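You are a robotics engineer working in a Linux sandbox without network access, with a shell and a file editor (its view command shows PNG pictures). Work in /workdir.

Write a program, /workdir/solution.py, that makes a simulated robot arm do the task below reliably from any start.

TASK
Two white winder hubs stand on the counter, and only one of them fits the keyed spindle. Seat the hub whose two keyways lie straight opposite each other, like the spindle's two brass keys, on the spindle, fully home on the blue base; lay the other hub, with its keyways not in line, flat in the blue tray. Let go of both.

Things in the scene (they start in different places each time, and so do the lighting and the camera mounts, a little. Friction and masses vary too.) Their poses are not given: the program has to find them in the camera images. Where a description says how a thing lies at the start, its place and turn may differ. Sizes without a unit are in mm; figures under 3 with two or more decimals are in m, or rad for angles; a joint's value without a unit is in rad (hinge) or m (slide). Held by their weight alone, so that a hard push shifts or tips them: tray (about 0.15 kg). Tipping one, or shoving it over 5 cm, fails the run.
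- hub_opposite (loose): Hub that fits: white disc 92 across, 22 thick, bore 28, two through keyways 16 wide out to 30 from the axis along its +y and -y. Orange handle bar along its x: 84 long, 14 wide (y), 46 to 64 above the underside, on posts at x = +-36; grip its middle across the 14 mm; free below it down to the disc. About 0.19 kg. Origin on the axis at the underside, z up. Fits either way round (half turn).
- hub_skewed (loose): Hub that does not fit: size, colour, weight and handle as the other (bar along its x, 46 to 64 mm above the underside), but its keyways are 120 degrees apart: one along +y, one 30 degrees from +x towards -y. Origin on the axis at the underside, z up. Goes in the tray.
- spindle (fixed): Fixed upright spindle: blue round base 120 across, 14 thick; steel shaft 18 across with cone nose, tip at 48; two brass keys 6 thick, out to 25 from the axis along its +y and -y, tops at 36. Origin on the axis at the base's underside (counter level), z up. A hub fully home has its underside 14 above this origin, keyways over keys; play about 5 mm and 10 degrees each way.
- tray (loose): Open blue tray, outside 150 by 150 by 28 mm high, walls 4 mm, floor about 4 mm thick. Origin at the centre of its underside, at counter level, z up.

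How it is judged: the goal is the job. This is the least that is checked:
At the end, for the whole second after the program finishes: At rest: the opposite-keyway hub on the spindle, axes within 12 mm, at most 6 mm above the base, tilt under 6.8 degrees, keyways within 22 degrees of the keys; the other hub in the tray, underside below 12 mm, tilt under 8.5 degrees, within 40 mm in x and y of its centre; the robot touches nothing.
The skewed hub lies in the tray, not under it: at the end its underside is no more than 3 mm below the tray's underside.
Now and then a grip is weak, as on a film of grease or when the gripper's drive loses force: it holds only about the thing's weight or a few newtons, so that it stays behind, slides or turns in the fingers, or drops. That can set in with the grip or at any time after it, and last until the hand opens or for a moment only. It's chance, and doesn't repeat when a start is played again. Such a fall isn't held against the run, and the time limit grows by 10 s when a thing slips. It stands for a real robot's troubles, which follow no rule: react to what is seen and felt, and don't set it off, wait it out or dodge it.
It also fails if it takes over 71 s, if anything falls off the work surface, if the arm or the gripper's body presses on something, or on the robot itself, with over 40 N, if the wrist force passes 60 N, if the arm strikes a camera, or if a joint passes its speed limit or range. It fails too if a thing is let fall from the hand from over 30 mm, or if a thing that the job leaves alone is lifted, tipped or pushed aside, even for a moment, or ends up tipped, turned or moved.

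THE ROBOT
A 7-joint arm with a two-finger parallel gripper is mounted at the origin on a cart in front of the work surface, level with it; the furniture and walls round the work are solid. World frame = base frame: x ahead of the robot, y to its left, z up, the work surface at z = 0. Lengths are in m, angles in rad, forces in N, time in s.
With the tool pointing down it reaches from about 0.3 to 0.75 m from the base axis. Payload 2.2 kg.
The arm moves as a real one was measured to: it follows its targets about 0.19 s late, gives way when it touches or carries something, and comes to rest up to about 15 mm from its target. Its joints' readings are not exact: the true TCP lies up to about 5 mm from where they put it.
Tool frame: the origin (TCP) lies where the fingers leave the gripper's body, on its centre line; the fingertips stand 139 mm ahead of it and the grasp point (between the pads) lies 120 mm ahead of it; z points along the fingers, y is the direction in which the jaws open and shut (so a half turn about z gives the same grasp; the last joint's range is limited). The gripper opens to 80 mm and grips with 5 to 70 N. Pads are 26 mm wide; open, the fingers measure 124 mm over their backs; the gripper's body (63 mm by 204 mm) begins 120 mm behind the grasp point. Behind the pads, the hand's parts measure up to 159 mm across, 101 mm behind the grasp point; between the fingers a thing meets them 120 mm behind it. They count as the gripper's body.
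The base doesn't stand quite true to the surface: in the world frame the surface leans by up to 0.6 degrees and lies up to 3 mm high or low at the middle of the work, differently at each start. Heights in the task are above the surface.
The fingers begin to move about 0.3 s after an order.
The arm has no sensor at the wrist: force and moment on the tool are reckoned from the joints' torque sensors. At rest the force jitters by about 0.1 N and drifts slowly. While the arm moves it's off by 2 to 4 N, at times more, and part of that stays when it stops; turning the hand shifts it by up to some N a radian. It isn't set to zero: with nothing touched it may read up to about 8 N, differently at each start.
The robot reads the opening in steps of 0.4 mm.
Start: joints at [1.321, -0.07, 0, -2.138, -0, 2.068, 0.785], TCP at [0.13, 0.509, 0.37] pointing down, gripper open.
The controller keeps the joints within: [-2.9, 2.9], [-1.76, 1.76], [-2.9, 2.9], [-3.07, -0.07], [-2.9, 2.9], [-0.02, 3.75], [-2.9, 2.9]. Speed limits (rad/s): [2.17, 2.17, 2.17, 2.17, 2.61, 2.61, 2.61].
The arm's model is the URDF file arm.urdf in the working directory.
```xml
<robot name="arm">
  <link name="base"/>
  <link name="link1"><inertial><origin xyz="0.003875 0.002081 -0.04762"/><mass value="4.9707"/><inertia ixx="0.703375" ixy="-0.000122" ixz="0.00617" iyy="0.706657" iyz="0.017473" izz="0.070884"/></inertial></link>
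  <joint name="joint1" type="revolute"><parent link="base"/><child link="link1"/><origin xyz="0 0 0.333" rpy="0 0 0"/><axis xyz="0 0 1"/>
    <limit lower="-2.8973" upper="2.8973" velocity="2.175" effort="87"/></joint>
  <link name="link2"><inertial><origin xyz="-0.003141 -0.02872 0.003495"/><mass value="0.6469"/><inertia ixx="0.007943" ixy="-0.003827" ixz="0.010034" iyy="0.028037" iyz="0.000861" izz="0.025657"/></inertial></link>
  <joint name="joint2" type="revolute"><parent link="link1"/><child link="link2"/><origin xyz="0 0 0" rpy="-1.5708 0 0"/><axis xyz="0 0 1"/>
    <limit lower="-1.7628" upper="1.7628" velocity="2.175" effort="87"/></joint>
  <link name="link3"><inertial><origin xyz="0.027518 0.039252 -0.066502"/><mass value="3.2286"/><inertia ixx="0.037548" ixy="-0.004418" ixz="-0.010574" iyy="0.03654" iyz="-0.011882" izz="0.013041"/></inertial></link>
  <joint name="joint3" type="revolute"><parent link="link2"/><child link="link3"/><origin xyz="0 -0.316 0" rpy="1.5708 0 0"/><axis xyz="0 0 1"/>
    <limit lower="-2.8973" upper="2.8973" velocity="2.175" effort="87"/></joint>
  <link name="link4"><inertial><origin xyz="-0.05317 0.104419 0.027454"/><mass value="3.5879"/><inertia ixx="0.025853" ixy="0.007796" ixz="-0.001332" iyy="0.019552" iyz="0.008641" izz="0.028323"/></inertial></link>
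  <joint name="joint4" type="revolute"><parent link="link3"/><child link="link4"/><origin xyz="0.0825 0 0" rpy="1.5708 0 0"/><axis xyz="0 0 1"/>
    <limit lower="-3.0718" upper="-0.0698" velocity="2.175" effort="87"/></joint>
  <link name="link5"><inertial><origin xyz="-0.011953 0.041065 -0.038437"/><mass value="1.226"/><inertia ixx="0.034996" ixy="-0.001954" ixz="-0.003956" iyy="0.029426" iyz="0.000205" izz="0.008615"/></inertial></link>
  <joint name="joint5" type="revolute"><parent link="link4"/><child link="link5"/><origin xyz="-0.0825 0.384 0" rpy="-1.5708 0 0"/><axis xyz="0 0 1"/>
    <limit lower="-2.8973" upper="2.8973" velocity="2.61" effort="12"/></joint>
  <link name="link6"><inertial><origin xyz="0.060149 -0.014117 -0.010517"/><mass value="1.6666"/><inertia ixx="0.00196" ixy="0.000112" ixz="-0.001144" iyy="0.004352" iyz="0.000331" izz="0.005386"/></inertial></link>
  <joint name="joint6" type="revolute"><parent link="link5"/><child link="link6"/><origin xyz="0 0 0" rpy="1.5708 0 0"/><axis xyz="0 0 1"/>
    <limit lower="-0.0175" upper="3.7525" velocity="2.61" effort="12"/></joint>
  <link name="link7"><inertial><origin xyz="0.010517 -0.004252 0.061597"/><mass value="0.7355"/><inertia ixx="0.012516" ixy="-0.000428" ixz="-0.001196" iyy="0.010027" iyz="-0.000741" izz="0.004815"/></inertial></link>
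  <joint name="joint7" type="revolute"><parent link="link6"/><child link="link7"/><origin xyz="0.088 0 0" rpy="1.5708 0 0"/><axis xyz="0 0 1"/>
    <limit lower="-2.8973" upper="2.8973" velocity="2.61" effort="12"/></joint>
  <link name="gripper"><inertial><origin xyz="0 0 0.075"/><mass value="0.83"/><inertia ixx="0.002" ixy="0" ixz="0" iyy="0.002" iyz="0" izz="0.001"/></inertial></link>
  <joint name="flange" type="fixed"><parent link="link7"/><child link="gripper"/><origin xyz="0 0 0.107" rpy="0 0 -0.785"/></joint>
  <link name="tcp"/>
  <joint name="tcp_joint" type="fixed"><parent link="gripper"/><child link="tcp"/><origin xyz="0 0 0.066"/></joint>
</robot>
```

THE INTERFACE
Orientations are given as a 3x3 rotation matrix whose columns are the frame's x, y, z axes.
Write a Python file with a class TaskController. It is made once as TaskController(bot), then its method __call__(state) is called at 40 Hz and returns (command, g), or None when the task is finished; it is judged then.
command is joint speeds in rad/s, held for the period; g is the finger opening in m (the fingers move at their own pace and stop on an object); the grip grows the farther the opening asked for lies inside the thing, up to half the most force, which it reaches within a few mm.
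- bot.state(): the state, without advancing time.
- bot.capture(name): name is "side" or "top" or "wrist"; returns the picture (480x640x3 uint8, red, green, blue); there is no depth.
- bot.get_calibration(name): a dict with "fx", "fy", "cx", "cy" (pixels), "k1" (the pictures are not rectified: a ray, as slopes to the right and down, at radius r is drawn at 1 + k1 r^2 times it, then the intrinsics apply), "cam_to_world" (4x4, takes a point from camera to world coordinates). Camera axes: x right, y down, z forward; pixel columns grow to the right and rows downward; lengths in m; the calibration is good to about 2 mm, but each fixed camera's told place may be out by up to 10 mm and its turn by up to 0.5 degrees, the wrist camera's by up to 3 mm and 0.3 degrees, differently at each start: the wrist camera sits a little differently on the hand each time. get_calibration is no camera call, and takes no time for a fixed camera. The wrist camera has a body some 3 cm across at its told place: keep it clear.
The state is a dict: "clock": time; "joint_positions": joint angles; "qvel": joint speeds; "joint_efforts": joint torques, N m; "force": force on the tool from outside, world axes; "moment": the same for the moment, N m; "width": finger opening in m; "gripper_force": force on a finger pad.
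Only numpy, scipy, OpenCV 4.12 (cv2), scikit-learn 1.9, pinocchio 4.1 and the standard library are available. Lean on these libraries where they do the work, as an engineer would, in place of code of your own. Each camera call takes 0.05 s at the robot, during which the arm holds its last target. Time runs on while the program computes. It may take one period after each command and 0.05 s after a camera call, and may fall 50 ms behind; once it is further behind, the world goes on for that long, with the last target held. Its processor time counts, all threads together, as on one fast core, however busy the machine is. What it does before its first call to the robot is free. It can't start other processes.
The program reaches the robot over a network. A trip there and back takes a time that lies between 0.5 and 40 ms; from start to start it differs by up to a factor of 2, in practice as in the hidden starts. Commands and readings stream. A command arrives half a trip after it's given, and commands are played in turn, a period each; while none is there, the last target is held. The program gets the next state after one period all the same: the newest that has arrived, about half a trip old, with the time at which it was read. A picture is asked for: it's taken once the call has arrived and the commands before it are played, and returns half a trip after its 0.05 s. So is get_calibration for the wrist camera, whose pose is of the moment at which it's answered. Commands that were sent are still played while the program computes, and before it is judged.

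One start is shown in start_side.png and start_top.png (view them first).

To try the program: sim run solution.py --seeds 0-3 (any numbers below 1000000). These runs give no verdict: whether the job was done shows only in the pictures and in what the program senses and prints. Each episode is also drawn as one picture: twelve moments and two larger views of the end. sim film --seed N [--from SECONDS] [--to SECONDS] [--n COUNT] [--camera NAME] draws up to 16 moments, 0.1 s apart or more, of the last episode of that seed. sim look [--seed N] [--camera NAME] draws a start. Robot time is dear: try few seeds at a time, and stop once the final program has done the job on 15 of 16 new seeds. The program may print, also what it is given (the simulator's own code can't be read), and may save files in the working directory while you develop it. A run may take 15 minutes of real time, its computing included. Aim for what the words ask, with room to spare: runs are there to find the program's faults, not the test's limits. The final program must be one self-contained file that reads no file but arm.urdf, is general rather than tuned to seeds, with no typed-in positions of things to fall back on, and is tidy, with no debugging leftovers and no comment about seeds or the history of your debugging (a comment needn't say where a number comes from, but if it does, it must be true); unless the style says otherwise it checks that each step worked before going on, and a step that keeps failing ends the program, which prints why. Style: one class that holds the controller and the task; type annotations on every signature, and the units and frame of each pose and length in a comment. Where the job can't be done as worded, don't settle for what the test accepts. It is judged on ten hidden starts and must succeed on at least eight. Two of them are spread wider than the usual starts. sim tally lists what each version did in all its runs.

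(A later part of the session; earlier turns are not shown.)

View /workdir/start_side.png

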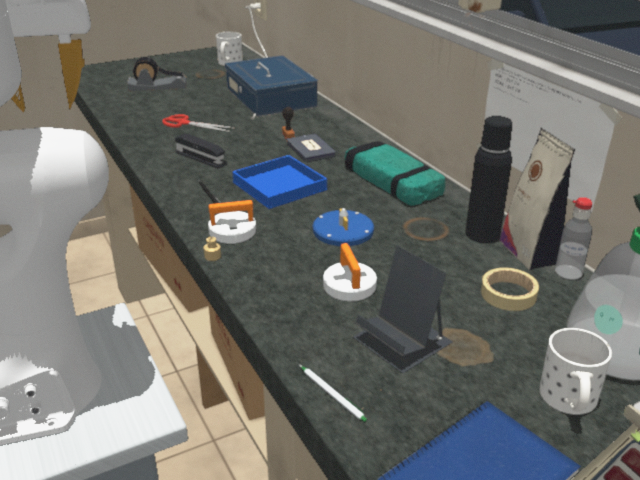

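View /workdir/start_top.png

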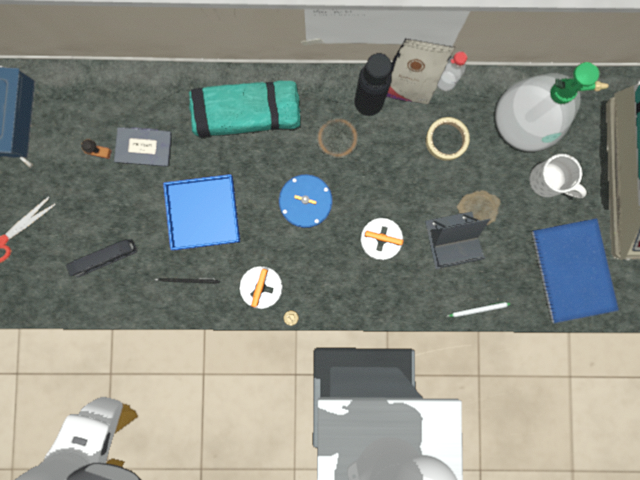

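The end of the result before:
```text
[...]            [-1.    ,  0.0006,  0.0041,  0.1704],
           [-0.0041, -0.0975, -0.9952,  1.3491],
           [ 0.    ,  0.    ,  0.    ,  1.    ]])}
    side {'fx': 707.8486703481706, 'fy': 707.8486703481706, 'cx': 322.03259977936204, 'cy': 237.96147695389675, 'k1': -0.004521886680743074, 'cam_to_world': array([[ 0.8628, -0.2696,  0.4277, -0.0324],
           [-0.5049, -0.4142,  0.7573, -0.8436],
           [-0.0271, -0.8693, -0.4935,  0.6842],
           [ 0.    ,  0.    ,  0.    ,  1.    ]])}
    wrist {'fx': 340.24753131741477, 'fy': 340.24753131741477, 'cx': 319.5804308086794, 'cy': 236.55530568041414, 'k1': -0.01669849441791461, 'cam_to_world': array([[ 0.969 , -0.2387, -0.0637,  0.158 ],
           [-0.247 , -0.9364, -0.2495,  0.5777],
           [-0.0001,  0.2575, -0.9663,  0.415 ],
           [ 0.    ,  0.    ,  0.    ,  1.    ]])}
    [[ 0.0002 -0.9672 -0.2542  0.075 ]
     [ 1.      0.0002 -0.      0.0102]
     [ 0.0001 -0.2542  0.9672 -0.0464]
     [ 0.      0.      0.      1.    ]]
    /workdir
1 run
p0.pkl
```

```bash
cd /workdir; cat > probe1.py <<'E'
import numpy as np, cv2, pinocchio as pin, pickle, os
np.set_printoptions(precision=4,suppress=True)
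def down(y):
    c,s=np.cos(y),np.sin(y); return np.array([[c,s,0],[s,-c,0],[0,0,-1.]])
class TaskController:
    def __init__(s,bot):
        s.bot=bot
        s.m=pin.buildModelFromUrdf('arm.urdf'); s.d=s.m.createData(); s.f=s.m.getFrameId('tcp')
        s.st=bot.state(); s.q=np.array(s.st['joint_positions']); s.g=0.08; s.log=[]; s.shots=[]
        s.gen=s.run()
    def fk(s,q):
        pin.framesForwardKinematics(s.m,s.d,q); return s.d.oMf[s.f].homogeneous.copy()
    def ik(s,p,R,q):
        q=q.copy(); p=p-R[:,2]*0.12
        for i in range(3):
            T=s.fk(q); e=np.r_[p-T[:3,3],pin.log3(R@T[:3,:3].T)]
            J=pin.computeFrameJacobian(s.m,s.d,q,s.f,pin.LOCAL_WORLD_ALIGNED); J[:,2]=0
            q+=np.linalg.lstsq(J,e,rcond=1e-4)[0]
        return q
    def move(s,p,yaw,T,wait=0.8):
        X=s.fk(s.q); p0=X[:3,3]+0.12*X[:3,2]; y0=np.arctan2(X[1,0],X[0,0]); n=int(T*40); p=np.array(p)
        for i in range(1,n+1):
            t=i/n; a=t**3*(10-15*t+6*t*t)
            q=s.ik(p0+a*(p-p0),down(y0+a*(yaw-y0)),s.q); v=(q-s.q)*40; s.q=q; yield v
        for i in range(int(wait*40)): yield np.zeros(7)
    def shot(s,n):
        im=s.bot.capture(n); c=s.bot.get_calibration(n); T=s.fk(np.array(s.st['joint_positions']))
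        s.shots.append((n,im,c,T,s.st['clock']))
        if n=='wrist': print((np.linalg.inv(T)@c['cam_to_world'])[:3].ravel(), (T-s.fk(s.q))[:3,3])
    def top(s,u,v,z):
        c=s.bot.get_calibration('top'); r=c['cam_to_world'][:3,:3]@[(u-c['cx'])/c['fx'],(v-c['cy'])/c['fy'],1]; o=c['cam_to_world'][:3,3]
        return o+r*(z-o[2])/r[2]
    def run(s):
        s.shot('top'); s.shot('side')
        tr=s.top(219,230,0); sp=s.top(391,203,.014); h1=s.top(307,230,.022); h2=s.top(345,295,.022); print(tr,sp,h1,h2)
        yield from s.move([*tr[:2],.18],0,2.); s.shot('wrist')
        yield from s.move([*sp[:2],.15],-0.4,1.5); s.shot('wrist')
        yield from s.move([*sp[:2],.11],-0.4,.6); s.shot('wrist')
        yield from s.move([*h2[:2],.13],-0.75,1.5); s.shot('wrist')
        yield from s.move([*h1[:2],.13],0.75,1.5); s.shot('wrist')
        yield from s.move([*h1[:2],.10],0.75,.6); s.shot('wrist')
        for k in range(4):
            yield from s.move([h1[0]+0.002*(k+1),h1[1]+.002*(k+1),.10],0.75,.2,.6)
        s.g=0.03
        for i in range(40): yield np.zeros(7)
        s.shot('wrist')
        s.g=0.0
        for i in range(30): yield np.zeros(7)
        s.shot('wrist')
        s.g=0.08
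        for i in range(40): yield np.zeros(7)
        pickle.dump((s.log,s.shots),open('d/p1.pkl','wb'))
    def __call__(s,st):
        s.st=st; s.log.append((st,s.q.copy(),s.g))
        v=next(s.gen,None)
        return None if v is None else (v,s.g)
E
sim run probe1.py --seeds 0; python3 -c "
import pickle,cv2,numpy as np
log,sh=pickle.load(open('d/p1.pkl','rb'))
ims=[x[1][...,::-1] for x in sh[1:]]
cv2.imwrite('m.png',np.vstack([np.hstack(ims[i:i+3]) for i in (0,3,6)]))
"; python3 -c "import matplotlib"
```

View /workdir/m.png

```text
seed 0: ran (20.27 s)
  peaks (forces smoothed over 0.04 s; joint_speed as a share of its limit): {'wrist_N': 1.87, 'joint_speed': 0.66}
  printed:
    [0.559  0.4251 0.    ] [0.6192 0.0313 0.014 ] [0.5567 0.2222 0.022 ] [0.4108 0.1369 0.022 ]
    [ 0.0002 -0.9672 -0.2542  0.075   1.      0.0002 -0.      0.0102  0.0001
     -0.2542  0.9672 -0.0464] [-0.0018 -0.0041 -0.0021]
    [ 0.0002 -0.9672 -0.2542  0.075   1.      0.0002 -0.      0.0102  0.0001
     -0.2542  0.9672 -0.0464] [ 0.0023 -0.0008 -0.0032]
    [ 0.0002 -0.9672 -0.2542  0.075   1.      0.0002 -0.      0.0102  0.0001
     -0.2542  0.9672 -0.0464] [-0.0018 -0.0011 -0.0018]
    [ 0.0002 -0.9672 -0.2542  0.075   1.      0.0002 -0.      0.0102  0.0001
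     -0.2542  0.9672 -0.0464] [ 0.0019 -0.0005 -0.0024]
    [ 0.0002 -0.9672 -0.2542  0.075   1.      0.0002 -0.      0.0102  0.0001
     -0.2542  0.9672 -0.0464] [-0.0022 -0.0025 -0.0018]
    [ 0.0002 -0.9672 -0.2542  0.075   1.      0.0002 -0.      0.0102  0.0001
     -0.2542  0.9672 -0.0464] [-0.0036 -0.003  -0.0012]
    [ 0.0002 -0.9672 -0.2542  0.075   1.      0.0002 -0.      0.0102  0.0001
     -0.2542  0.9672 -0.0464] [-0.0045 -0.0037  0.0004]
    [ 0.0002 -0.9672 -0.2542  0.075   1.      0.0002 -0.      0.0102  0.0001
     -0.2542  0.9672 -0.0464] [-0.0045 -0.0037  0.0004]
seed 0 drawn, picture: /workdir/pics/film_2_0.png
1 run
Traceback (most recent call last):
  File "<string>", line 1, in <module>
    import matplotlib
ModuleNotFoundError: No module named 'matplotlib'
```

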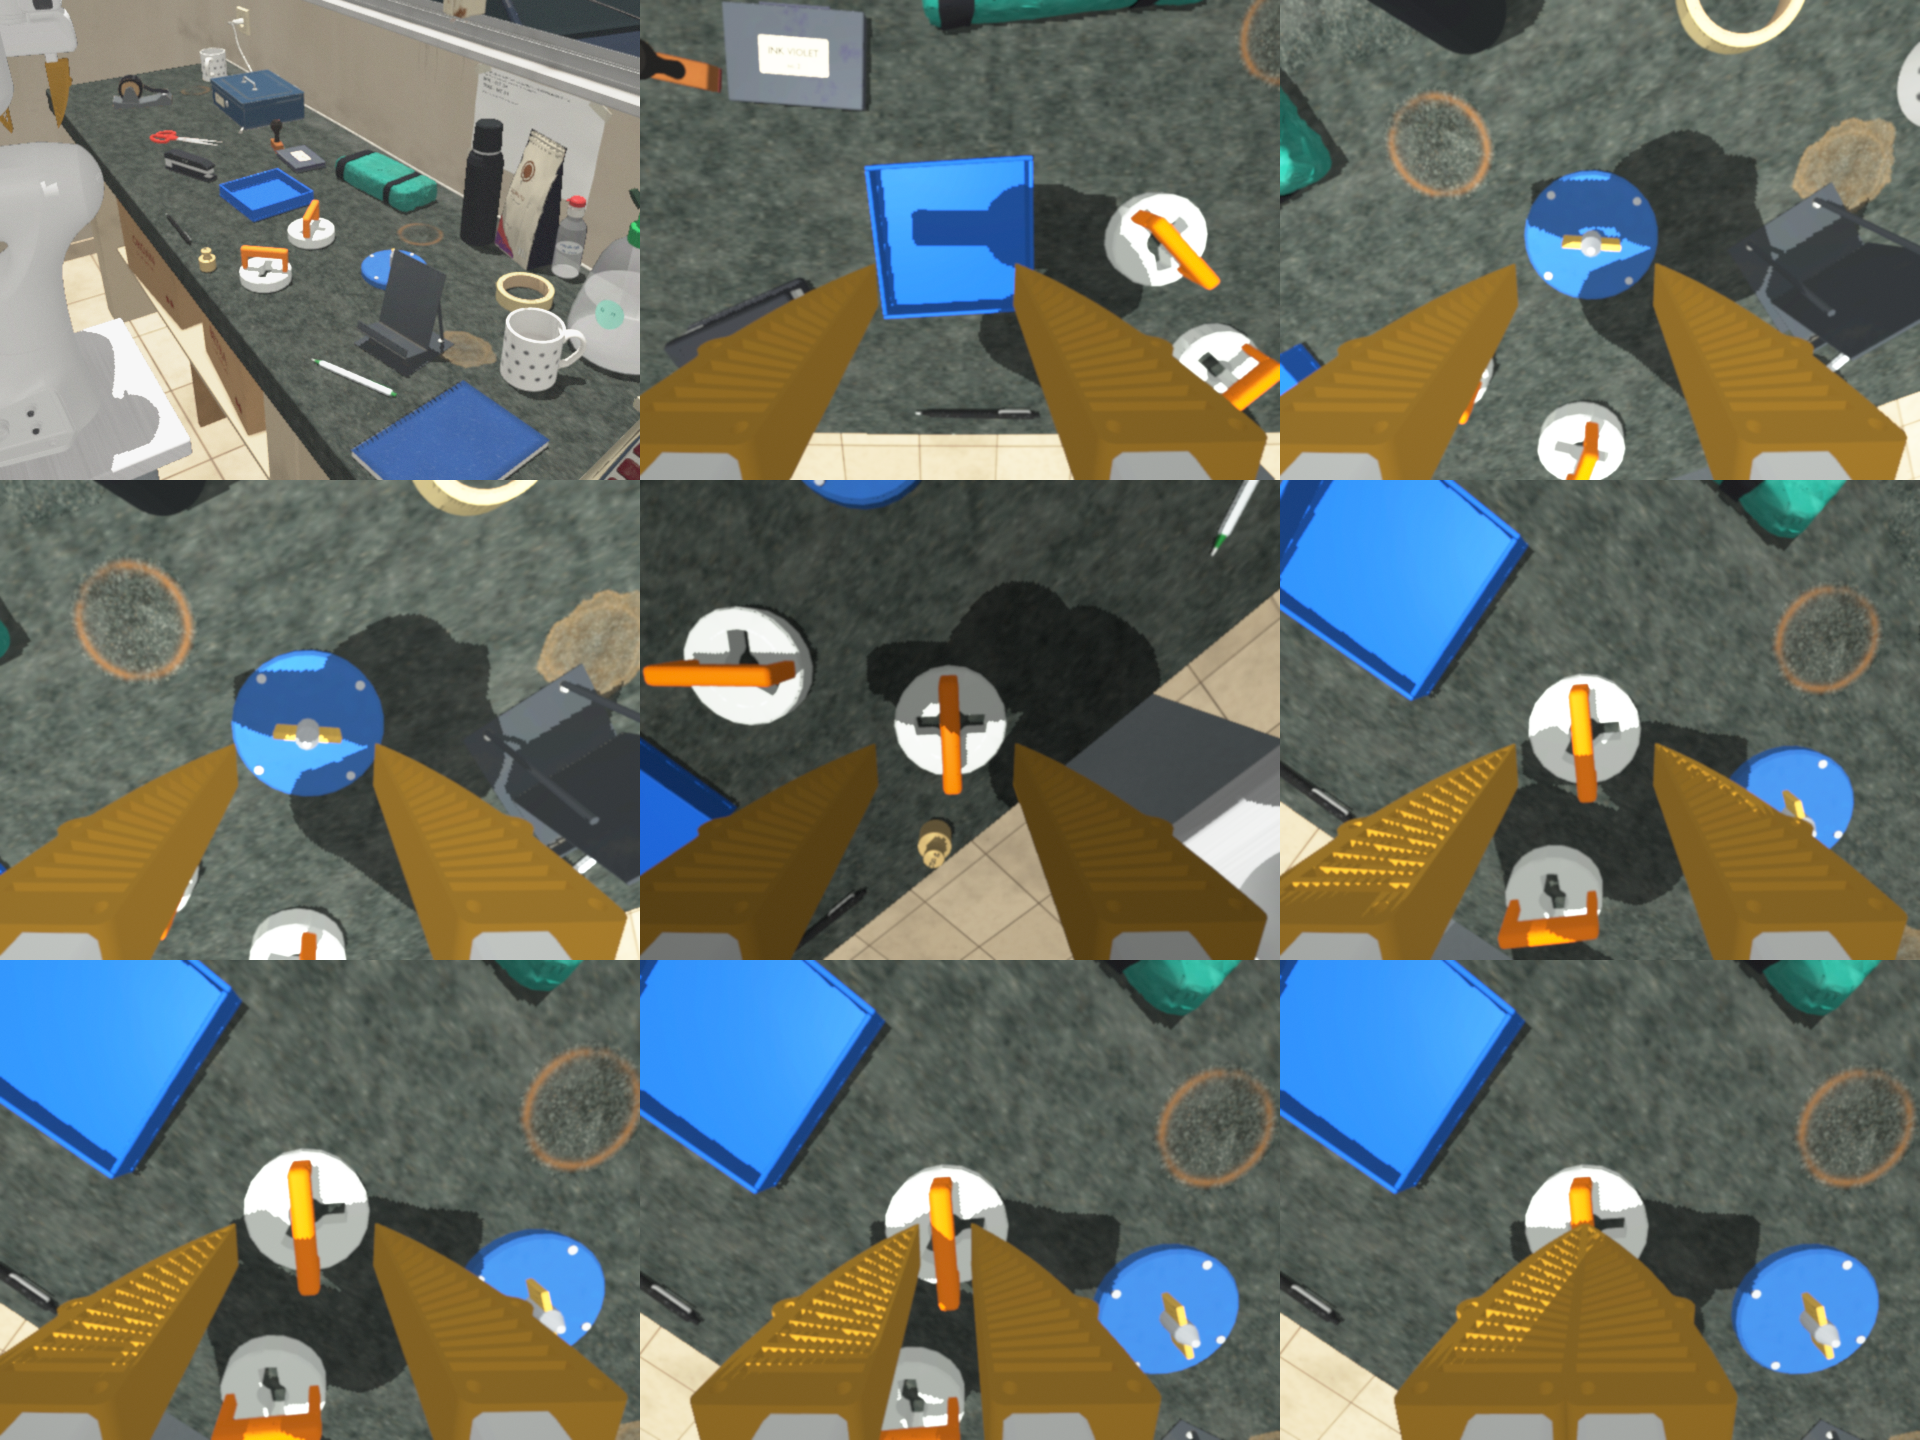

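```bash
cd /workdir; cat > an.py <<'E'
import pickle,cv2,numpy as np, pinocchio as pin
np.set_printoptions(precision=1,suppress=True,linewidth=200)
log,sh=pickle.load(open('d/p1.pkl','rb'))
cr=[cv2.resize(sh[i][1][160:340,220:400,::-1],None,fx=3.5,fy=3.5,interpolation=cv2.INTER_CUBIC) for i in (4,5,6,7)]
t=sh[0][1][...,::-1]
cr+=[cv2.resize(t[190:330,260:400],(630,630),interpolation=cv2.INTER_CUBIC),cv2.resize(t[160:250,345:435],(630,630),interpolation=cv2.INTER_CUBIC)]
cv2.imwrite('m.png',np.vstack([np.hstack(cr[:3]),np.hstack(cr[3:])]))
m=pin.buildModelFromUrdf('arm.urdf'); d=m.createData(); f=m.getFrameId('tcp')
def fk(q):
    pin.framesForwardKinematics(m,d,np.array(q)); T=d.oMf[f].homogeneous; return T[:3,3]+.12*T[:3,2]
for st,q,g in log[::5]:
    print('%.2f'%st['clock'],fk(q)*1e3,(fk(st['joint_positions'])-fk(q))*1e3,(st['joint_positions']-q)*1e3,st['force'],g,'%.4f'%st['width'],'%.1f'%st['gripper_force'])
for i,pts in {5:[(308,200),(312,290),(200,330),(440,330),(280,215),(280,270),(290,242),(330,241),(230,220)],6:[(302,220),(308,305),(200,330),(440,330),(280,290)],4:[(290,255),(325,259),(325,253),(308,250),(300,200),(290,285)]}.items():
    h=cv2.cvtColor(sh[i][1],cv2.COLOR_RGB2HSV)
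    for u,v in pts: print(i,u,v,sh[i][1][v,u],h[v,u])
E
python3 an.py
```

View /workdir/m.png

```text
0.00 [129.4 507.1 248.8] [0. 0. 0.] [0. 0. 0. 0. 0. 0. 0.] [ 3.   3.5 -5.7] 0.08 0.0806 0.0
0.23 [130.3 506.9 248.7] [-1.   0.2  0.1] [ 1.9  2.4 -0.   3.9  0.  -5.  -1.1] [ 3.1  3.3 -5.8] 0.08 0.0806 0.0
0.35 [136.3 505.8 247.7] [-6.9  1.2  1. ] [13.4  0.3 -0.   3.9  0.  -7.2 -7.8] [ 2.7  2.9 -5.6] 0.08 0.0806 0.0
0.47 [150.3 503.1 245.5] [-19.2   3.2   3. ] [ 37.1  -5.4  -0.2   2.6   0.  -12.3 -22.7] [ 1.8  3.1 -7.9] 0.08 0.0803 0.0
0.60 [173.8 498.6 241.7] [-34.    4.8   6. ] [ 65.7 -17.2  -1.3  -2.7   0.  -20.2 -39.4] [ 2.   3.5 -7.3] 0.08 0.0799 0.0
0.72 [206.7 492.3 236.4] [-48.4   5.4   9.1] [ 92.9 -35.3  -3.4 -15.1   0.  -29.5 -58.4] [ 2.8  4.9 -7. ] 0.08 0.0799 0.0
0.85 [247.6 484.5 229.9] [-60.8   5.4  11. ] [114.1 -60.7  -6.1 -41.    0.  -29.5 -79.3] [ 4.4  3.3 -5.7] 0.08 0.0799 0.0
0.97 [294.4 475.6 222.4] [-70.6   4.4  11.8] [ 126.5  -91.    -8.5  -78.3    0.   -21.8 -100.5] [ 3.8  4.2 -5.8] 0.08 0.0799 0.0
1.10 [344.2 466.1 214.4] [-76.9   3.4  12.9] [ 128.7 -120.4  -10.2 -116.9    0.   -11.2 -119.7] [ 5.   3.1 -7.1] 0.08 0.0799 0.0
1.23 [394.  456.6 206.4] [-79.1   2.2  13.9] [ 121.5 -144.3  -11.1 -152.7    0.     2.1 -134.1] [ 6.1  0.3 -6.7] 0.08 0.0799 0.0
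1.35 [440.8 447.7 198.9] [-76.9   0.4  14. ] [ 107.3 -159.   -11.5 -181.6    0.    17.2 -141.2] [ 6.6 -0.1 -7. ] 0.08 0.0799 0.0
1.48 [481.7 439.9 192.4] [-69.5  -1.   12.7] [  88.7 -161.8  -11.7 -199.7    0.    37.3 -138.9] [ 6.4  0.3 -7.3] 0.08 0.0799 0.0
1.60 [514.6 433.6 187.1] [-57.3  -1.8   9.8] [  68.4 -151.5  -11.7 -202.9    0.    59.8 -126.5] [ 9.3  0.6 -8. ] 0.08 0.0799 0.0
1.73 [538.1 429.1 183.4] [-42.7  -3.3   5.7] [  48.7 -128.9  -11.7 -187.1    0.    72.5 -105.7] [ 8.9 -1.1 -7.6] 0.08 0.0799 0.0
1.85 [552.1 426.4 181.1] [-28.3  -5.3   1.6] [  31.2  -97.5  -11.7 -152.1    0.    68.2  -79.7] [ 9.8 -3.2 -6.8] 0.08 0.0799 0.0
1.98 [558.1 425.3 180.2] [-15.   -6.6  -1.6] [  17.3  -63.2  -11.7 -107.5    0.    56.2  -53.2] [10.4 -1.4 -6.5] 0.08 0.0799 0.0
2.10 [559.  425.1 180. ] [-5.4 -6.4 -3.5] [  8.8 -35.1 -11.7 -67.9   0.   43.7 -32.2] [ 8.  -3.2 -8.3] 0.08 0.0799 0.0
2.23 [559.  425.1 180. ] [-1.6 -5.  -4. ] [  7.2 -20.9 -11.7 -46.4   0.   35.8 -21. ] [ 7.2 -2.  -7.8] 0.08 0.0799 0.0
2.35 [559.  425.1 180. ] [-0.6 -4.1 -3.2] [  7.2 -17.2 -11.5 -38.5   0.   31.6 -16.5] [ 7.6 -2.7 -7.9] 0.08 0.0799 0.0
2.48 [559.  425.1 180. ] [-0.4 -3.9 -2.4] [  7.2 -17.1 -11.5 -36.    0.   29.4 -15.1] [ 7.4 -2.7 -7.9] 0.08 0.0799 0.0
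2.60 [559.  425.1 180. ] [-0.3 -3.9 -2. ] [  7.2 -17.1 -11.5 -35.2   0.   28.7 -14.6] [ 8.1 -2.9 -7.9] 0.08 0.0799 0.0
2.73 [559.  425.1 180. ] [-0.3 -3.9 -2. ] [  7.2 -17.1 -11.5 -35.2   0.   28.5 -14.4] [ 8.  -3.  -8.1] 0.08 0.0799 0.0
2.85 [559.  425.1 180. ] [-0.4 -3.9 -2. ] [  7.2 -17.1 -11.5 -35.2   0.   28.5 -14.4] [ 8.  -3.1 -8. ] 0.08 0.0799 0.0
3.03 [559.1 424.6 180. ] [-0.4 -3.4 -2. ] [  7.7 -16.3 -11.5 -33.9   0.   27.9 -14.2] [ 8.3 -3.  -8.1] 0.08 0.0799 0.0
3.16 [560.2 417.5 179.4] [-1.5  3.7 -1.5] [ 16.8  -4.9 -11.5 -14.1   0.   19.6 -12.2] [ 8.4 -3.2 -8.2] 0.08 0.0799 0.0
3.28 [563.3 396.9 177.9] [-3.8 23.1  0.1] [ 41.4  26.2 -11.5  39.4   0.   -3.   -5. ] [ 7.7 -1.9 -6.3] 0.08 0.0799 0.0
3.41 [568.9 360.9 175.1] [-5.3 49.8  0.5] [ 75.7  73.  -11.5 115.4   0.  -37.6   7.1] [ 6.3 -0.7 -6.8] 0.08 0.0799 0.0
3.53 [576.4 311.3 171.3] [-6.4 73.1 -1.2] [109.6 112.4 -11.6 174.9   0.  -72.8  26.9] [ 7.5 -0.  -7.9] 0.08 0.0799 0.0
3.66 [585.4 252.7 166.9] [-4.2 88.7 -1.4] [135.9 125.8 -12.3 193.9   0.  -84.7  47.5] [ 8.9 -3.  -6.8] 0.08 0.0799 0.0
3.78 [594.7 191.5 162.2] [-1.1 92.4 -0.2] [148.4 112.7 -13.6 175.    0.  -80.9  56.4] [ 8.9 -3.1 -6.4] 0.08 0.0799 0.0
3.91 [603.5 134.3 157.8] [ 0.7 84.2  0.9] [143.4  83.3 -14.9 132.4   0.  -68.7  55.4] [ 9.1 -4.2 -7.3] 0.08 0.0799 0.0
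4.03 [610.7  87.1 154.3] [ 0.5 67.2  1.1] [121.6  51.5 -15.5  84.8   0.  -53.3  46.4] [ 8.1 -6.1 -6.7] 0.08 0.0799 0.0
4.16 [615.7  54.1 151.7] [-0.5 45.2  0.1] [ 88.5  28.9 -15.5  48.2   0.  -39.5  32.9] [ 8.4 -5.9 -6.7] 0.08 0.0799 0.0
4.28 [618.4  36.5 150.4] [-0.7 22.3 -1.7] [ 52.1  19.7 -15.5  29.5   0.  -30.2  18.8] [ 7.9 -7.2 -8.1] 0.08 0.0799 0.0
4.41 [619.2  31.4 150. ] [-0.4  3.5 -3. ] [ 21.7  17.8 -15.5  23.1   0.  -25.5   8.2] [ 7.1 -7.1 -8.6] 0.08 0.0799 0.0
4.53 [619.2  31.3 150. ] [ 0.  -4.9 -3.2] [  8.2  17.8 -15.5  22.2   0.  -24.3   5. ] [ 8.3 -8.2 -5. ] 0.08 0.0799 0.0
4.66 [619.2  31.3 150. ] [ 0.1 -3.9 -3.2] [  7.8  17.8 -13.5  22.2   0.  -23.9   5. ] [ 7.  -7.  -6.2] 0.08 0.0799 0.0
4.78 [619.2  31.3 150. ] [-0.  -1.8 -3.2] [  7.8  17.8 -10.3  22.2   0.  -23.8   5. ] [ 7.5 -6.7 -6.6] 0.08 0.0799 0.0
4.91 [619.2  31.3 150. ] [-0.  -1.3 -3.2] [  7.8  17.8  -9.4  22.2   0.  -23.8   5. ] [ 7.5 -6.8 -6.9] 0.08 0.0799 0.0
5.03 [619.2  31.3 150. ] [-0.  -1.3 -3.2] [  7.8  17.8  -9.4  22.2   0.  -23.8   5. ] [ 7.4 -6.9 -7. ] 0.08 0.0799 0.0
5.16 [619.2  31.3 150. ] [-0.  -1.3 -3.2] [  7.8  17.8  -9.4  22.2   0.  -23.8   5. ] [ 7.1 -6.9 -7. ] 0.08 0.0799 0.0
5.33 [619.2  31.3 150. ] [-0.  -1.3 -3.2] [  7.8  17.7  -9.4  22.3   0.  -23.8   5. ] [ 7.1 -6.9 -7. ] 0.08 0.0799 0.0
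5.46 [619.2  31.3 145.9] [-0.  -1.3  0.9] [  7.8  12.3  -9.4  25.7   0.  -32.7   5. ] [ 7.1 -7.1 -6.8] 0.08 0.0799 0.0
5.58 [619.2  31.3 133.1] [-0.1 -1.3 12.7] [  7.8  -5.   -9.4  32.6   0.  -55.6   5. ] [ 7.3 -7.  -6.8] 0.08 0.0799 0.0
5.71 [619.2  31.3 118.4] [-1.5 -1.4 22.1] [  7.8 -25.   -9.4  28.8   0.  -69.2   5. ] [ 9.4 -7.8 -6.7] 0.08 0.0799 0.0
5.83 [619.2  31.3 110.6] [-3.2 -1.5 18.4] [  7.8 -26.2  -9.4  16.4   0.  -57.2   5. ] [ 8.2 -4.9 -7.3] 0.08 0.0799 0.0
5.96 [619.2  31.3 110. ] [-4.4 -1.6  6.1] [  7.8  -9.9  -9.4   6.7   0.  -33.7   5. ] [ 8.3 -8.1 -6.8] 0.08 0.0799 0.0
6.08 [619.2  31.3 110. ] [-4.5 -1.6 -0.9] [  7.8   2.   -9.4   5.2   0.  -22.7   5. ] [ 7.9 -4.4 -9. ] 0.08 0.0799 0.0
6.21 [619.2  31.3 110. ] [-4.2 -1.6 -1.9] [  7.8   3.8  -9.4   5.2   0.  -20.4   5. ] [ 8.7 -5.5 -7.8] 0.08 0.0799 0.0
6.33 [619.2  31.3 110. ] [-4.  -1.6 -1.8] [  7.8   3.8  -9.4   5.2   0.  -19.6   5. ] [ 8.7 -5.3 -8.4] 0.08 0.0799 0.0
6.46 [619.2  31.3 110. ] [-3.9 -1.6 -1.8] [  7.8   3.8  -9.4   5.2   0.  -19.3   5. ] [ 8.8 -5.3 -8.1] 0.08 0.0799 0.0
6.58 [619.2  31.3 110. ] [-3.9 -1.6 -1.8] [  7.8   3.8  -9.4   5.2   0.  -19.3   5. ] [ 8.7 -5.3 -7.9] 0.08 0.0799 0.0
6.71 [619.2  31.3 110. ] [-3.9 -1.6 -1.8] [  7.8   3.8  -9.4   5.2   0.  -19.3   5. ] [ 8.7 -5.1 -8.1] 0.08 0.0799 0.0
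6.88 [618.2  31.8 110.1] [-2.9 -2.1 -1.9] [  6.8   6.7  -9.4   9.4   0.  -20.6   2.2] [ 8.5 -5.  -8.1] 0.08 0.0799 0.0
7.01 [611.8  35.  110.7] [ 3.5 -5.3 -2.5] [  1.1  24.1  -9.4  34.5   0.  -28.4 -14.2] [ 8.5 -5.3 -8.1] 0.08 0.0799 0.0
7.13 [597.6  42.2 112.1] [ 16.9 -11.5  -4.6] [-12.2  61.8  -7.8  86.4   0.  -43.  -50.1] [ 8.5 -4.8 -6.5] 0.08 0.0799 0.0
7.26 [575.5  53.5 114.2] [ 33.2 -18.7  -8.8] [-30.9 109.6  -4.4 145.4   0.  -55.8 -89.4] [ 9.9 -6.6 -8.2] 0.08 0.0799 0.0
7.38 [547.   67.9 116.9] [ 47.6 -23.9 -12.4] [ -47.4  151.    -2.   192.     0.   -63.9 -122.9] [10.2 -7.9 -7.4] 0.08 0.0799 0.0
7.51 [515.   84.1 120. ] [ 57.2 -25.3 -13.7] [ -59.4  176.8   -0.1  217.     0.   -66.  -146.6] [ 9.3 -5.3 -6.9] 0.08 0.0799 0.0
7.63 [483.  100.3 123.1] [ 60.2 -23.4 -12.9] [ -65.8  183.9    1.6  217.8    0.   -62.4 -157.4] [ 7.6 -6.2 -7.5] 0.08 0.0799 0.0
7.76 [454.5 114.8 125.8] [ 56.  -19.4 -11. ] [ -65.7  172.9    2.9  197.     0.   -54.8 -153.2] [ 8.6 -7.  -6.1] 0.08 0.0799 0.0
7.88 [432.4 126.  127.9] [ 45.6 -14.4  -8.7] [ -57.9  146.7    3.7  160.7    0.   -46.1 -133.2] [ 5.9 -7.4 -6.5] 0.08 0.0799 0.0
8.01 [418.2 133.2 129.3] [31.4 -9.1 -6.5] [ -42.8  110.1    3.8  116.8    0.   -39.  -100.4] [ 6.5 -7.1 -6.5] 0.08 0.0799 0.0
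8.13 [411.9 136.4 129.9] [16.7 -4.3 -4.5] [-24.5  70.2   3.8  73.7   0.  -34.1 -62.3] [ 6.  -8.3 -6.7] 0.08 0.0799 0.0
8.26 [410.8 136.9 130. ] [ 5.2 -1.3 -2.9] [-10.2  37.3   3.8  40.    0.  -30.7 -31.1] [ 5.6 -8.7 -6.3] 0.08 0.0799 0.0
8.38 [410.8 136.9 130. ] [ 0.2 -1.1 -2.1] [ -6.1  20.8   3.8  23.3   0.  -28.  -18.2] [ 5.4 -9.1 -5.5] 0.08 0.0799 0.0
8.51 [410.8 136.9 130. ] [-0.8 -1.4 -2.2] [ -6.1  17.5   3.8  19.    0.  -26.  -15.2] [ 6.9 -8.5 -6. ] 0.08 0.0799 0.0
8.63 [410.8 136.9 130. ] [-0.8 -1.5 -2.4] [ -6.1  17.5   3.8  18.4   0.  -25.1 -14.2] [ 6.6 -8.9 -6.2] 0.08 0.0799 0.0
8.76 [410.8 136.9 130. ] [-0.8 -1.4 -2.4] [ -6.1  17.5   3.8  18.4   0.  -25.  -13.9] [ 6.8 -8.8 -6.2] 0.08 0.0799 0.0
8.88 [410.8 136.9 130. ] [-0.8 -1.4 -2.4] [ -6.1  17.5   3.8  18.4   0.  -24.9 -13.8] [ 6.7 -8.8 -6.2] 0.08 0.0799 0.0
9.01 [410.8 136.9 130. ] [-0.8 -1.4 -2.4] [ -6.1  17.5   3.8  18.4   0.  -24.9 -13.7] [ 6.5 -9.  -6.1] 0.08 0.0799 0.0
9.19 [411. 137. 130.] [-0.9 -1.5 -2.4] [ -6.2  17.    3.8  17.7   0.  -24.8 -12.1] [ 6.4 -9.1 -6. ] 0.08 0.0799 0.0
9.32 [413.6 138.6 130. ] [-3.5 -3.1 -2.3] [ -7.6   8.4   3.8   8.3   0.  -23.8  13.6] [ 6.5 -8.9 -5.9] 0.08 0.0799 0.0
9.44 [421.2 143.  130. ] [-10.8  -7.3  -2.2] [-11.5 -16.2   3.8 -19.2   0.  -19.4  83.4] [ 5.6 -8.8 -6.6] 0.08 0.0799 0.0
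9.57 [434.6 150.9 130. ] [-22.6 -13.6  -1.3] [-16.1 -57.7   3.8 -65.3   0.  -10.5 167.6] [ 5.3 -9.1 -6.9] 0.08 0.0799 0.0
9.69 [453.  161.6 130. ] [-33.7 -19.4   1.6] [ -19.2 -102.4    3.8 -113.     0.     1.   248.1] [ 7.1 -9.6 -7.6] 0.08 0.0799 0.0
9.82 [474.6 174.3 130. ] [-40.7 -23.2   4.5] [ -20.5 -134.2    3.8 -151.     0.    18.1  310.9] [ 8.4 -6.  -5.2] 0.08 0.0799 0.0
9.94 [497.3 187.5 130. ] [-42.8 -24.5   5.9] [ -20.1 -147.9    3.8 -175.2    0.    40.   344.4] [ 8.4 -5.6 -6.9] 0.08 0.0799 0.0
10.07 [518.5 199.9 130. ] [-40.2 -23.5   5.5] [ -18.5 -144.1    3.8 -183.     0.    61.5  342.3] [ 9.6 -3.9 -6.7] 0.08 0.0799 0.0
10.19 [536.  210.1 130. ] [-34.9 -20.6   3.9] [ -16.  -126.5    3.8 -171.1    0.    68.9  305. ] [ 7.3 -1.9 -6. ] 0.08 0.0799 0.0
10.32 [548.2 217.3 130. ] [-26.9 -16.1   2.2] [ -13.1  -99.4    3.8 -142.1    0.    65.7  239.1] [ 7.6 -0.6 -5.7] 0.08 0.0799 0.0
10.44 [554.7 221.1 130. ] [-17.4 -10.7   0.5] [ -10.2  -67.4    3.8 -102.5    0.    56.2  158.1] [ 6.9  2.3 -7. ] 0.08 0.0799 0.0
10.57 [556.6 222.2 130. ] [-8.4 -5.8 -1. ] [ -7.8 -37.1   3.8 -62.8   0.   44.8  82.2] [ 7.6  1.1 -5.7] 0.08 0.0799 0.0
10.69 [556.7 222.2 130. ] [-2.8 -2.8 -2.1] [ -6.6 -17.8   3.8 -37.    0.   36.6  36.2] [ 7.5  2.4 -6.7] 0.08 0.0799 0.0
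10.82 [556.7 222.2 130. ] [-0.9 -1.9 -2.3] [ -6.4 -11.1   3.8 -27.6   0.   32.8  19.4] [ 5.6  1.9 -4.8] 0.08 0.0799 0.0
10.94 [556.7 222.2 130. ] [-0.6 -1.7 -2. ] [ -6.4 -10.5   3.8 -25.5   0.   30.9  13.8] [ 5.3  2.6 -5.8] 0.08 0.0799 0.0
11.07 [556.7 222.2 130. ] [-0.5 -1.7 -1.7] [ -6.4 -10.5   3.8 -24.9   0.   30.2  11.9] [ 5.7  2.5 -6.2] 0.08 0.0799 0.0
11.19 [556.7 222.2 130. ] [-0.5 -1.7 -1.7] [ -6.4 -10.5   3.8 -24.8   0.   30.1  11.3] [ 5.4  2.3 -6.6] 0.08 0.0799 0.0
11.32 [556.7 222.2 130. ] [-0.5 -1.7 -1.7] [ -6.4 -10.5   3.8 -24.8   0.   30.1  11.1] [ 5.2  2.1 -6.8] 0.08 0.0799 0.0
11.49 [556.7 222.2 130. ] [-0.5 -1.7 -1.7] [ -6.4 -10.5   3.8 -24.8   0.   30.   11. ] [ 5.1  2.2 -6.7] 0.08 0.0799 0.0
11.62 [556.7 222.2 126.9] [-0.5 -1.7  1.4] [ -6.4 -15.1   3.8 -22.7   0.   23.3  11. ] [ 5.1  2.3 -6.8] 0.08 0.0799 0.0
11.74 [556.7 222.2 117.3] [-0.7 -1.8 10.4] [ -6.4 -28.8   3.8 -16.5   0.    2.5  11. ] [ 5.9  1.5 -6.3] 0.08 0.0799 0.0
11.87 [556.7 222.2 106.3] [-2.1 -2.3 17.2] [ -6.4 -39.2   3.8 -10.4   0.  -21.2  11. ] [ 6.2  2.5 -8.1] 0.08 0.0799 0.0
11.99 [556.7 222.2 100.5] [-4.6 -3.3 14.1] [ -6.4 -33.5   3.8  -7.5   0.  -31.6  11. ] [ 6.5  1.5 -7.5] 0.08 0.0799 0.0
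12.12 [556.7 222.2 100. ] [-5.3 -3.6  5. ] [ -6.4 -16.7   3.8  -7.3   0.  -21.9  11. ] [ 7.   2.3 -6.4] 0.08 0.0799 0.0
12.24 [556.7 222.2 100. ] [-5.5 -3.7 -0.5] [ -6.4  -6.4   3.8  -7.3   0.  -14.7  11. ] [ 5.8  2.7 -6.7] 0.08 0.0799 0.0
12.37 [556.7 222.2 100. ] [-5.5 -3.6 -1.3] [ -6.4  -4.8   3.8  -7.2   0.  -13.4  11. ] [ 4.7  3.5 -5.8] 0.08 0.0799 0.0
12.49 [556.7 222.2 100. ] [-5.3 -3.6 -1.2] [ -6.4  -4.8   3.8  -7.2   0.  -12.8  11. ] [ 5.1  3.2 -6.2] 0.08 0.0799 0.0
12.62 [556.7 222.2 100. ] [-5.3 -3.6 -1.2] [ -6.4  -4.8   3.8  -7.2   0.  -12.7  11. ] [ 5.2  3.3 -6.3] 0.08 0.0799 0.0
12.74 [556.7 222.2 100. ] [-5.3 -3.6 -1.2] [ -6.4  -4.8   3.8  -7.2   0.  -12.7  11. ] [ 5.2  3.4 -6.3] 0.08 0.0799 0.0
12.87 [556.7 222.2 100. ] [-5.3 -3.6 -1.2] [ -6.4  -4.8   3.8  -7.2   0.  -12.7  11. ] [ 5.3  3.4 -6.3] 0.08 0.0799 0.0
13.04 [558.1 223.7 100. ] [-6.7 -5.  -1.2] [ -7.7  -9.7   3.8 -14.7   0.  -10.    9.6] [ 5.3  3.3 -6.3] 0.08 0.0799 0.0
13.17 [558.7 224.2 100. ] [-7.  -5.2 -0.9] [ -7.9 -11.5   3.8 -16.8   0.   -9.    9.1] [ 4.7  3.2 -6.3] 0.08 0.0799 0.0
13.29 [558.7 224.2 100. ] [-6.3 -4.3 -0.1] [ -6.9 -11.5   3.8 -14.9   0.   -9.    9.1] [ 5.  1. -7.] 0.08 0.0799 0.0
13.42 [558.7 224.2 100. ] [-6.1 -3.9  0.2] [ -6.4 -11.5   3.8 -14.1   0.   -9.    9.1] [ 3.6  1.8 -6.4] 0.08 0.0799 0.0
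13.54 [558.7 224.2 100. ] [-6.1 -3.9  0.2] [ -6.4 -11.5   3.8 -14.1   0.   -9.    9.1] [ 3.4  1.9 -6.5] 0.08 0.0799 0.0
13.67 [558.7 224.2 100. ] [-6.1 -3.9  0.2] [ -6.4 -11.5   3.8 -14.1   0.   -9.    9.1] [ 3.6  1.7 -6.6] 0.08 0.0799 0.0
13.79 [559.2 224.8 100. ] [-6.6 -4.4  0.2] [ -6.9 -13.4   3.8 -17.    0.   -8.    8.6] [ 3.6  1.7 -6.6] 0.08 0.0799 0.0
13.92 [560.7 226.2 100. ] [-7.9 -5.8  0.4] [ -8.1 -18.2   3.8 -24.2   0.   -5.2   7.3] [ 3.2  1.5 -6.7] 0.08 0.0799 0.0
14.04 [560.7 226.2 100. ] [-6.9 -4.9  0.9] [ -7.4 -17.1   3.8 -21.2   0.   -5.2   7.3] [ 3.9  2.8 -6.5] 0.08 0.0799 0.0
14.17 [560.7 226.2 100. ] [-6.3 -4.2  1.1] [ -6.7 -15.7   3.8 -18.9   0.   -5.2   7.3] [ 4.2  2.7 -6.1] 0.08 0.0799 0.0
14.29 [560.7 226.2 100. ] [-6.1 -4.   0.9] [ -6.5 -14.8   3.8 -18.1   0.   -5.2   7.3] [ 4.   2.6 -6.4] 0.08 0.0799 0.0
14.42 [560.7 226.2 100. ] [-6.1 -4.   0.8] [ -6.5 -14.4   3.8 -17.8   0.   -5.2   7.3] [ 4.2  2.3 -6.2] 0.08 0.0799 0.0
14.54 [560.7 226.3 100. ] [-6.1 -4.1  0.7] [ -6.5 -14.5   3.8 -17.9   0.   -5.2   7.3] [ 4.   2.1 -6.3] 0.08 0.0799 0.0
14.67 [562.5 228.  100. ] [-7.8 -5.8  0.8] [ -8.1 -20.4   3.8 -27.    0.   -1.9   5.7] [ 4.2  2.2 -6.4] 0.08 0.0799 0.0
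14.79 [562.7 228.2 100. ] [-7.1 -5.3  1. ] [ -7.9 -19.4   3.8 -25.2   0.   -1.5   5.5] [ 5.   2.  -6.8] 0.08 0.0799 0.0
14.92 [562.7 228.2 100. ] [-6.1 -4.4  1. ] [ -7.  -16.7   3.8 -21.3   0.   -1.5   5.5] [ 6.   1.1 -6.7] 0.08 0.0799 0.0
15.04 [562.7 228.2 100. ] [-5.7 -4.   0.7] [ -6.7 -14.9   3.8 -19.5   0.   -1.5   5.5] [ 5.4  1.7 -6.6] 0.08 0.0799 0.0
15.17 [562.7 228.2 100. ] [-5.6 -3.9  0.5] [ -6.6 -14.2   3.8 -18.9   0.   -1.5   5.5] [ 4.8  1.3 -6.2] 0.08 0.0799 0.0
15.29 [562.7 228.2 100. ] [-5.5 -3.9  0.5] [ -6.6 -14.1   3.8 -18.8   0.   -1.5   5.5] [ 5.1  1.3 -6.1] 0.08 0.0799 0.0
15.42 [563.7 229.2 100. ] [-6.5 -4.9  0.6] [ -7.5 -17.5   3.8 -24.    0.    0.4   4.6] [ 4.8  1.1 -6.3] 0.08 0.0799 0.0
15.54 [564.7 230.2 100. ] [-7.  -5.6  0.7] [ -8.3 -20.2   3.8 -27.9   0.    2.3   3.7] [ 4.7  0.2 -6.6] 0.08 0.0799 0.0
15.67 [564.7 230.2 100. ] [-5.8 -4.6  0.9] [ -7.4 -17.6   3.8 -23.7   0.    2.3   3.7] [ 7.5  1.5 -7.5] 0.08 0.0799 0.0
15.79 [564.7 230.2 100. ] [-5.2 -3.9  0.7] [ -6.8 -15.4   3.8 -21.1   0.    2.3   3.7] [ 7.6  2.6 -7.4] 0.08 0.0799 0.0
15.92 [564.7 230.2 100. ] [-5.  -3.8  0.4] [ -6.7 -14.3   3.8 -20.2   0.    2.3   3.7] [ 6.7  2.8 -7.1] 0.08 0.0799 0.0
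16.04 [564.7 230.2 100. ] [-5.  -3.8  0.4] [ -6.7 -14.1   3.8 -19.9   0.    2.3   3.7] [ 6.7  2.9 -7.1] 0.08 0.0799 0.0
16.17 [564.7 230.2 100. ] [-5.  -3.7  0.4] [ -6.7 -14.1   3.8 -19.9   0.    2.3   3.7] [ 6.6  3.1 -7.1] 0.03 0.0799 0.0
16.29 [564.7 230.2 100. ] [-4.9 -3.7  0.4] [ -6.7 -14.1   3.8 -19.8   0.    2.3   3.7] [ 6.5  3.1 -7. ] 0.03 0.0799 0.0
16.42 [564.7 230.2 100. ] [-4.9 -3.7  0.4] [ -6.7 -14.1   3.8 -19.8   0.    2.3   3.7] [ 6.5  2.9 -7. ] 0.03 0.0799 0.0
16.54 [564.7 230.2 100. ] [-4.9 -3.7  0.4] [ -6.7 -14.1   3.8 -19.8   0.    2.3   3.7] [ 6.6  3.  -6.9] 0.03 0.0714 0.0
16.67 [564.7 230.2 100. ] [-4.9 -3.7  0.4] [ -6.7 -14.1   3.8 -19.8   0.    2.3   3.7] [ 6.6  3.1 -7. ] 0.03 0.0591 0.0
16.79 [564.7 230.2 100. ] [-4.9 -3.7  0.4] [ -6.7 -14.1   3.8 -19.8   0.    2.3   3.7] [ 6.5  3.  -7.2] 0.03 0.0468 0.0
16.92 [564.7 230.2 100. ] [-4.9 -3.7  0.4] [ -6.7 -14.1   3.8 -19.8   0.    2.3   3.7] [ 6.6  3.  -7. ] 0.03 0.0342 0.0
17.04 [564.7 230.2 100. ] [-4.9 -3.7  0.4] [ -6.7 -14.1   3.8 -19.8   0.    2.3   3.7] [ 6.5  3.  -6.9] 0.03 0.0303 0.0
17.22 [564.7 230.2 100. ] [-4.9 -3.7  0.4] [ -6.7 -14.1   3.8 -19.8   0.    2.3   3.7] [ 6.7  3.  -7. ] 0.0 0.0300 0.0
17.34 [564.7 230.2 100. ] [-4.9 -3.7  0.4] [ -6.7 -14.1   3.8 -19.8   0.    2.3   3.7] [ 6.7  3.  -7. ] 0.0 0.0300 0.0
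17.47 [564.7 230.2 100. ] [-4.9 -3.7  0.4] [ -6.7 -14.1   3.8 -19.8   0.    2.3   3.7] [ 6.6  2.7 -7. ] 0.0 0.0300 0.0
17.59 [564.7 230.2 100. ] [-4.9 -3.7  0.4] [ -6.7 -14.1   3.8 -19.8   0.    2.3   3.7] [ 6.6  2.9 -7.2] 0.0 0.0215 0.0
17.72 [564.7 230.2 100. ] [-4.9 -3.7  0.4] [ -6.7 -14.1   3.8 -19.8   0.    2.3   3.7] [ 6.4  3.  -7.3] 0.0 0.0092 0.0
17.84 [564.7 230.2 100. ] [-4.9 -3.7  0.4] [ -6.7 -14.1   3.8 -19.8   0.    2.3   3.7] [ 6.4  3.  -7.2] 0.0 0.0008 0.0
18.02 [564.7 230.2 100. ] [-4.9 -3.7  0.4] [ -6.7 -14.1   3.8 -19.8   0.    2.3   3.7] [ 6.6  2.9 -7.1] 0.08 0.0004 0.0
18.15 [564.7 230.2 100. ] [-4.9 -3.7  0.4] [ -6.7 -14.1   3.8 -19.8   0.    2.3   3.7] [ 6.7  2.9 -7.1] 0.08 0.0004 0.0
18.27 [564.7 230.2 100. ] [-4.9 -3.7  0.4] [ -6.7 -14.1   3.8 -19.8   0.    2.3   3.7] [ 6.5  2.9 -7.2] 0.08 0.0004 0.0
18.40 [564.7 230.2 100. ] [-4.9 -3.7  0.4] [ -6.7 -14.1   3.8 -19.8   0.    2.3   3.7] [ 6.7  2.7 -7.2] 0.08 0.0088 0.0
18.52 [564.7 230.2 100. ] [-4.9 -3.7  0.4] [ -6.7 -14.1   3.8 -19.8   0.    2.3   3.7] [ 6.6  2.7 -7. ] 0.08 0.0211 0.0
18.65 [564.7 230.2 100. ] [-4.9 -3.7  0.4] [ -6.7 -14.1   3.8 -19.8   0.    2.3   3.7] [ 6.6  2.8 -7.2] 0.08 0.0338 0.0
18.77 [564.7 230.2 100. ] [-4.9 -3.7  0.4] [ -6.7 -14.1   3.8 -19.8   0.    2.3   3.7] [ 6.5  2.8 -7.2] 0.08 0.0461 0.0
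18.90 [564.7 230.2 100. ] [-4.9 -3.7  0.4] [ -6.7 -14.1   3.8 -19.8   0.    2.3   3.7] [ 6.6  2.7 -7.2] 0.08 0.0588 0.0
5 308 200 [125  63  10] [ 14 235 125]
5 312 290 [252 154  22] [ 17 233 252]
5 200 330 [87 64 22] [ 19 191  87]
5 440 330 [95 70 21] [ 20 199  95]
5 280 215 [126 130 125] [ 54  10 130]
5 280 270 [248 250 247] [ 50   3 250]
5 290 242 [56 62 57] [65 25 62]
5 330 241 [48 52 48] [60 20 52]
5 230 220 [57 64 57] [60 28 64]
6 302 220 [255 210  28] [ 24 227 255]
6 308 305 [199 103  22] [ 14 227 199]
6 200 330 [128  94  33] [ 19 189 128]
6 440 330 [140 104  38] [ 19 186 140]
6 280 290 [181 185 179] [ 50   8 185]
4 290 255 [235 202  94] [ 23 153 235]
4 325 259 [255 252 135] [ 29 120 255]
4 325 253 [175 144  70] [ 21 153 175]
4 308 250 [154 159 162] [101  13 162]
4 300 200 [ 51  95 155] [107 171 155]
4 290 285 [ 91 185 254] [103 164 254]
```

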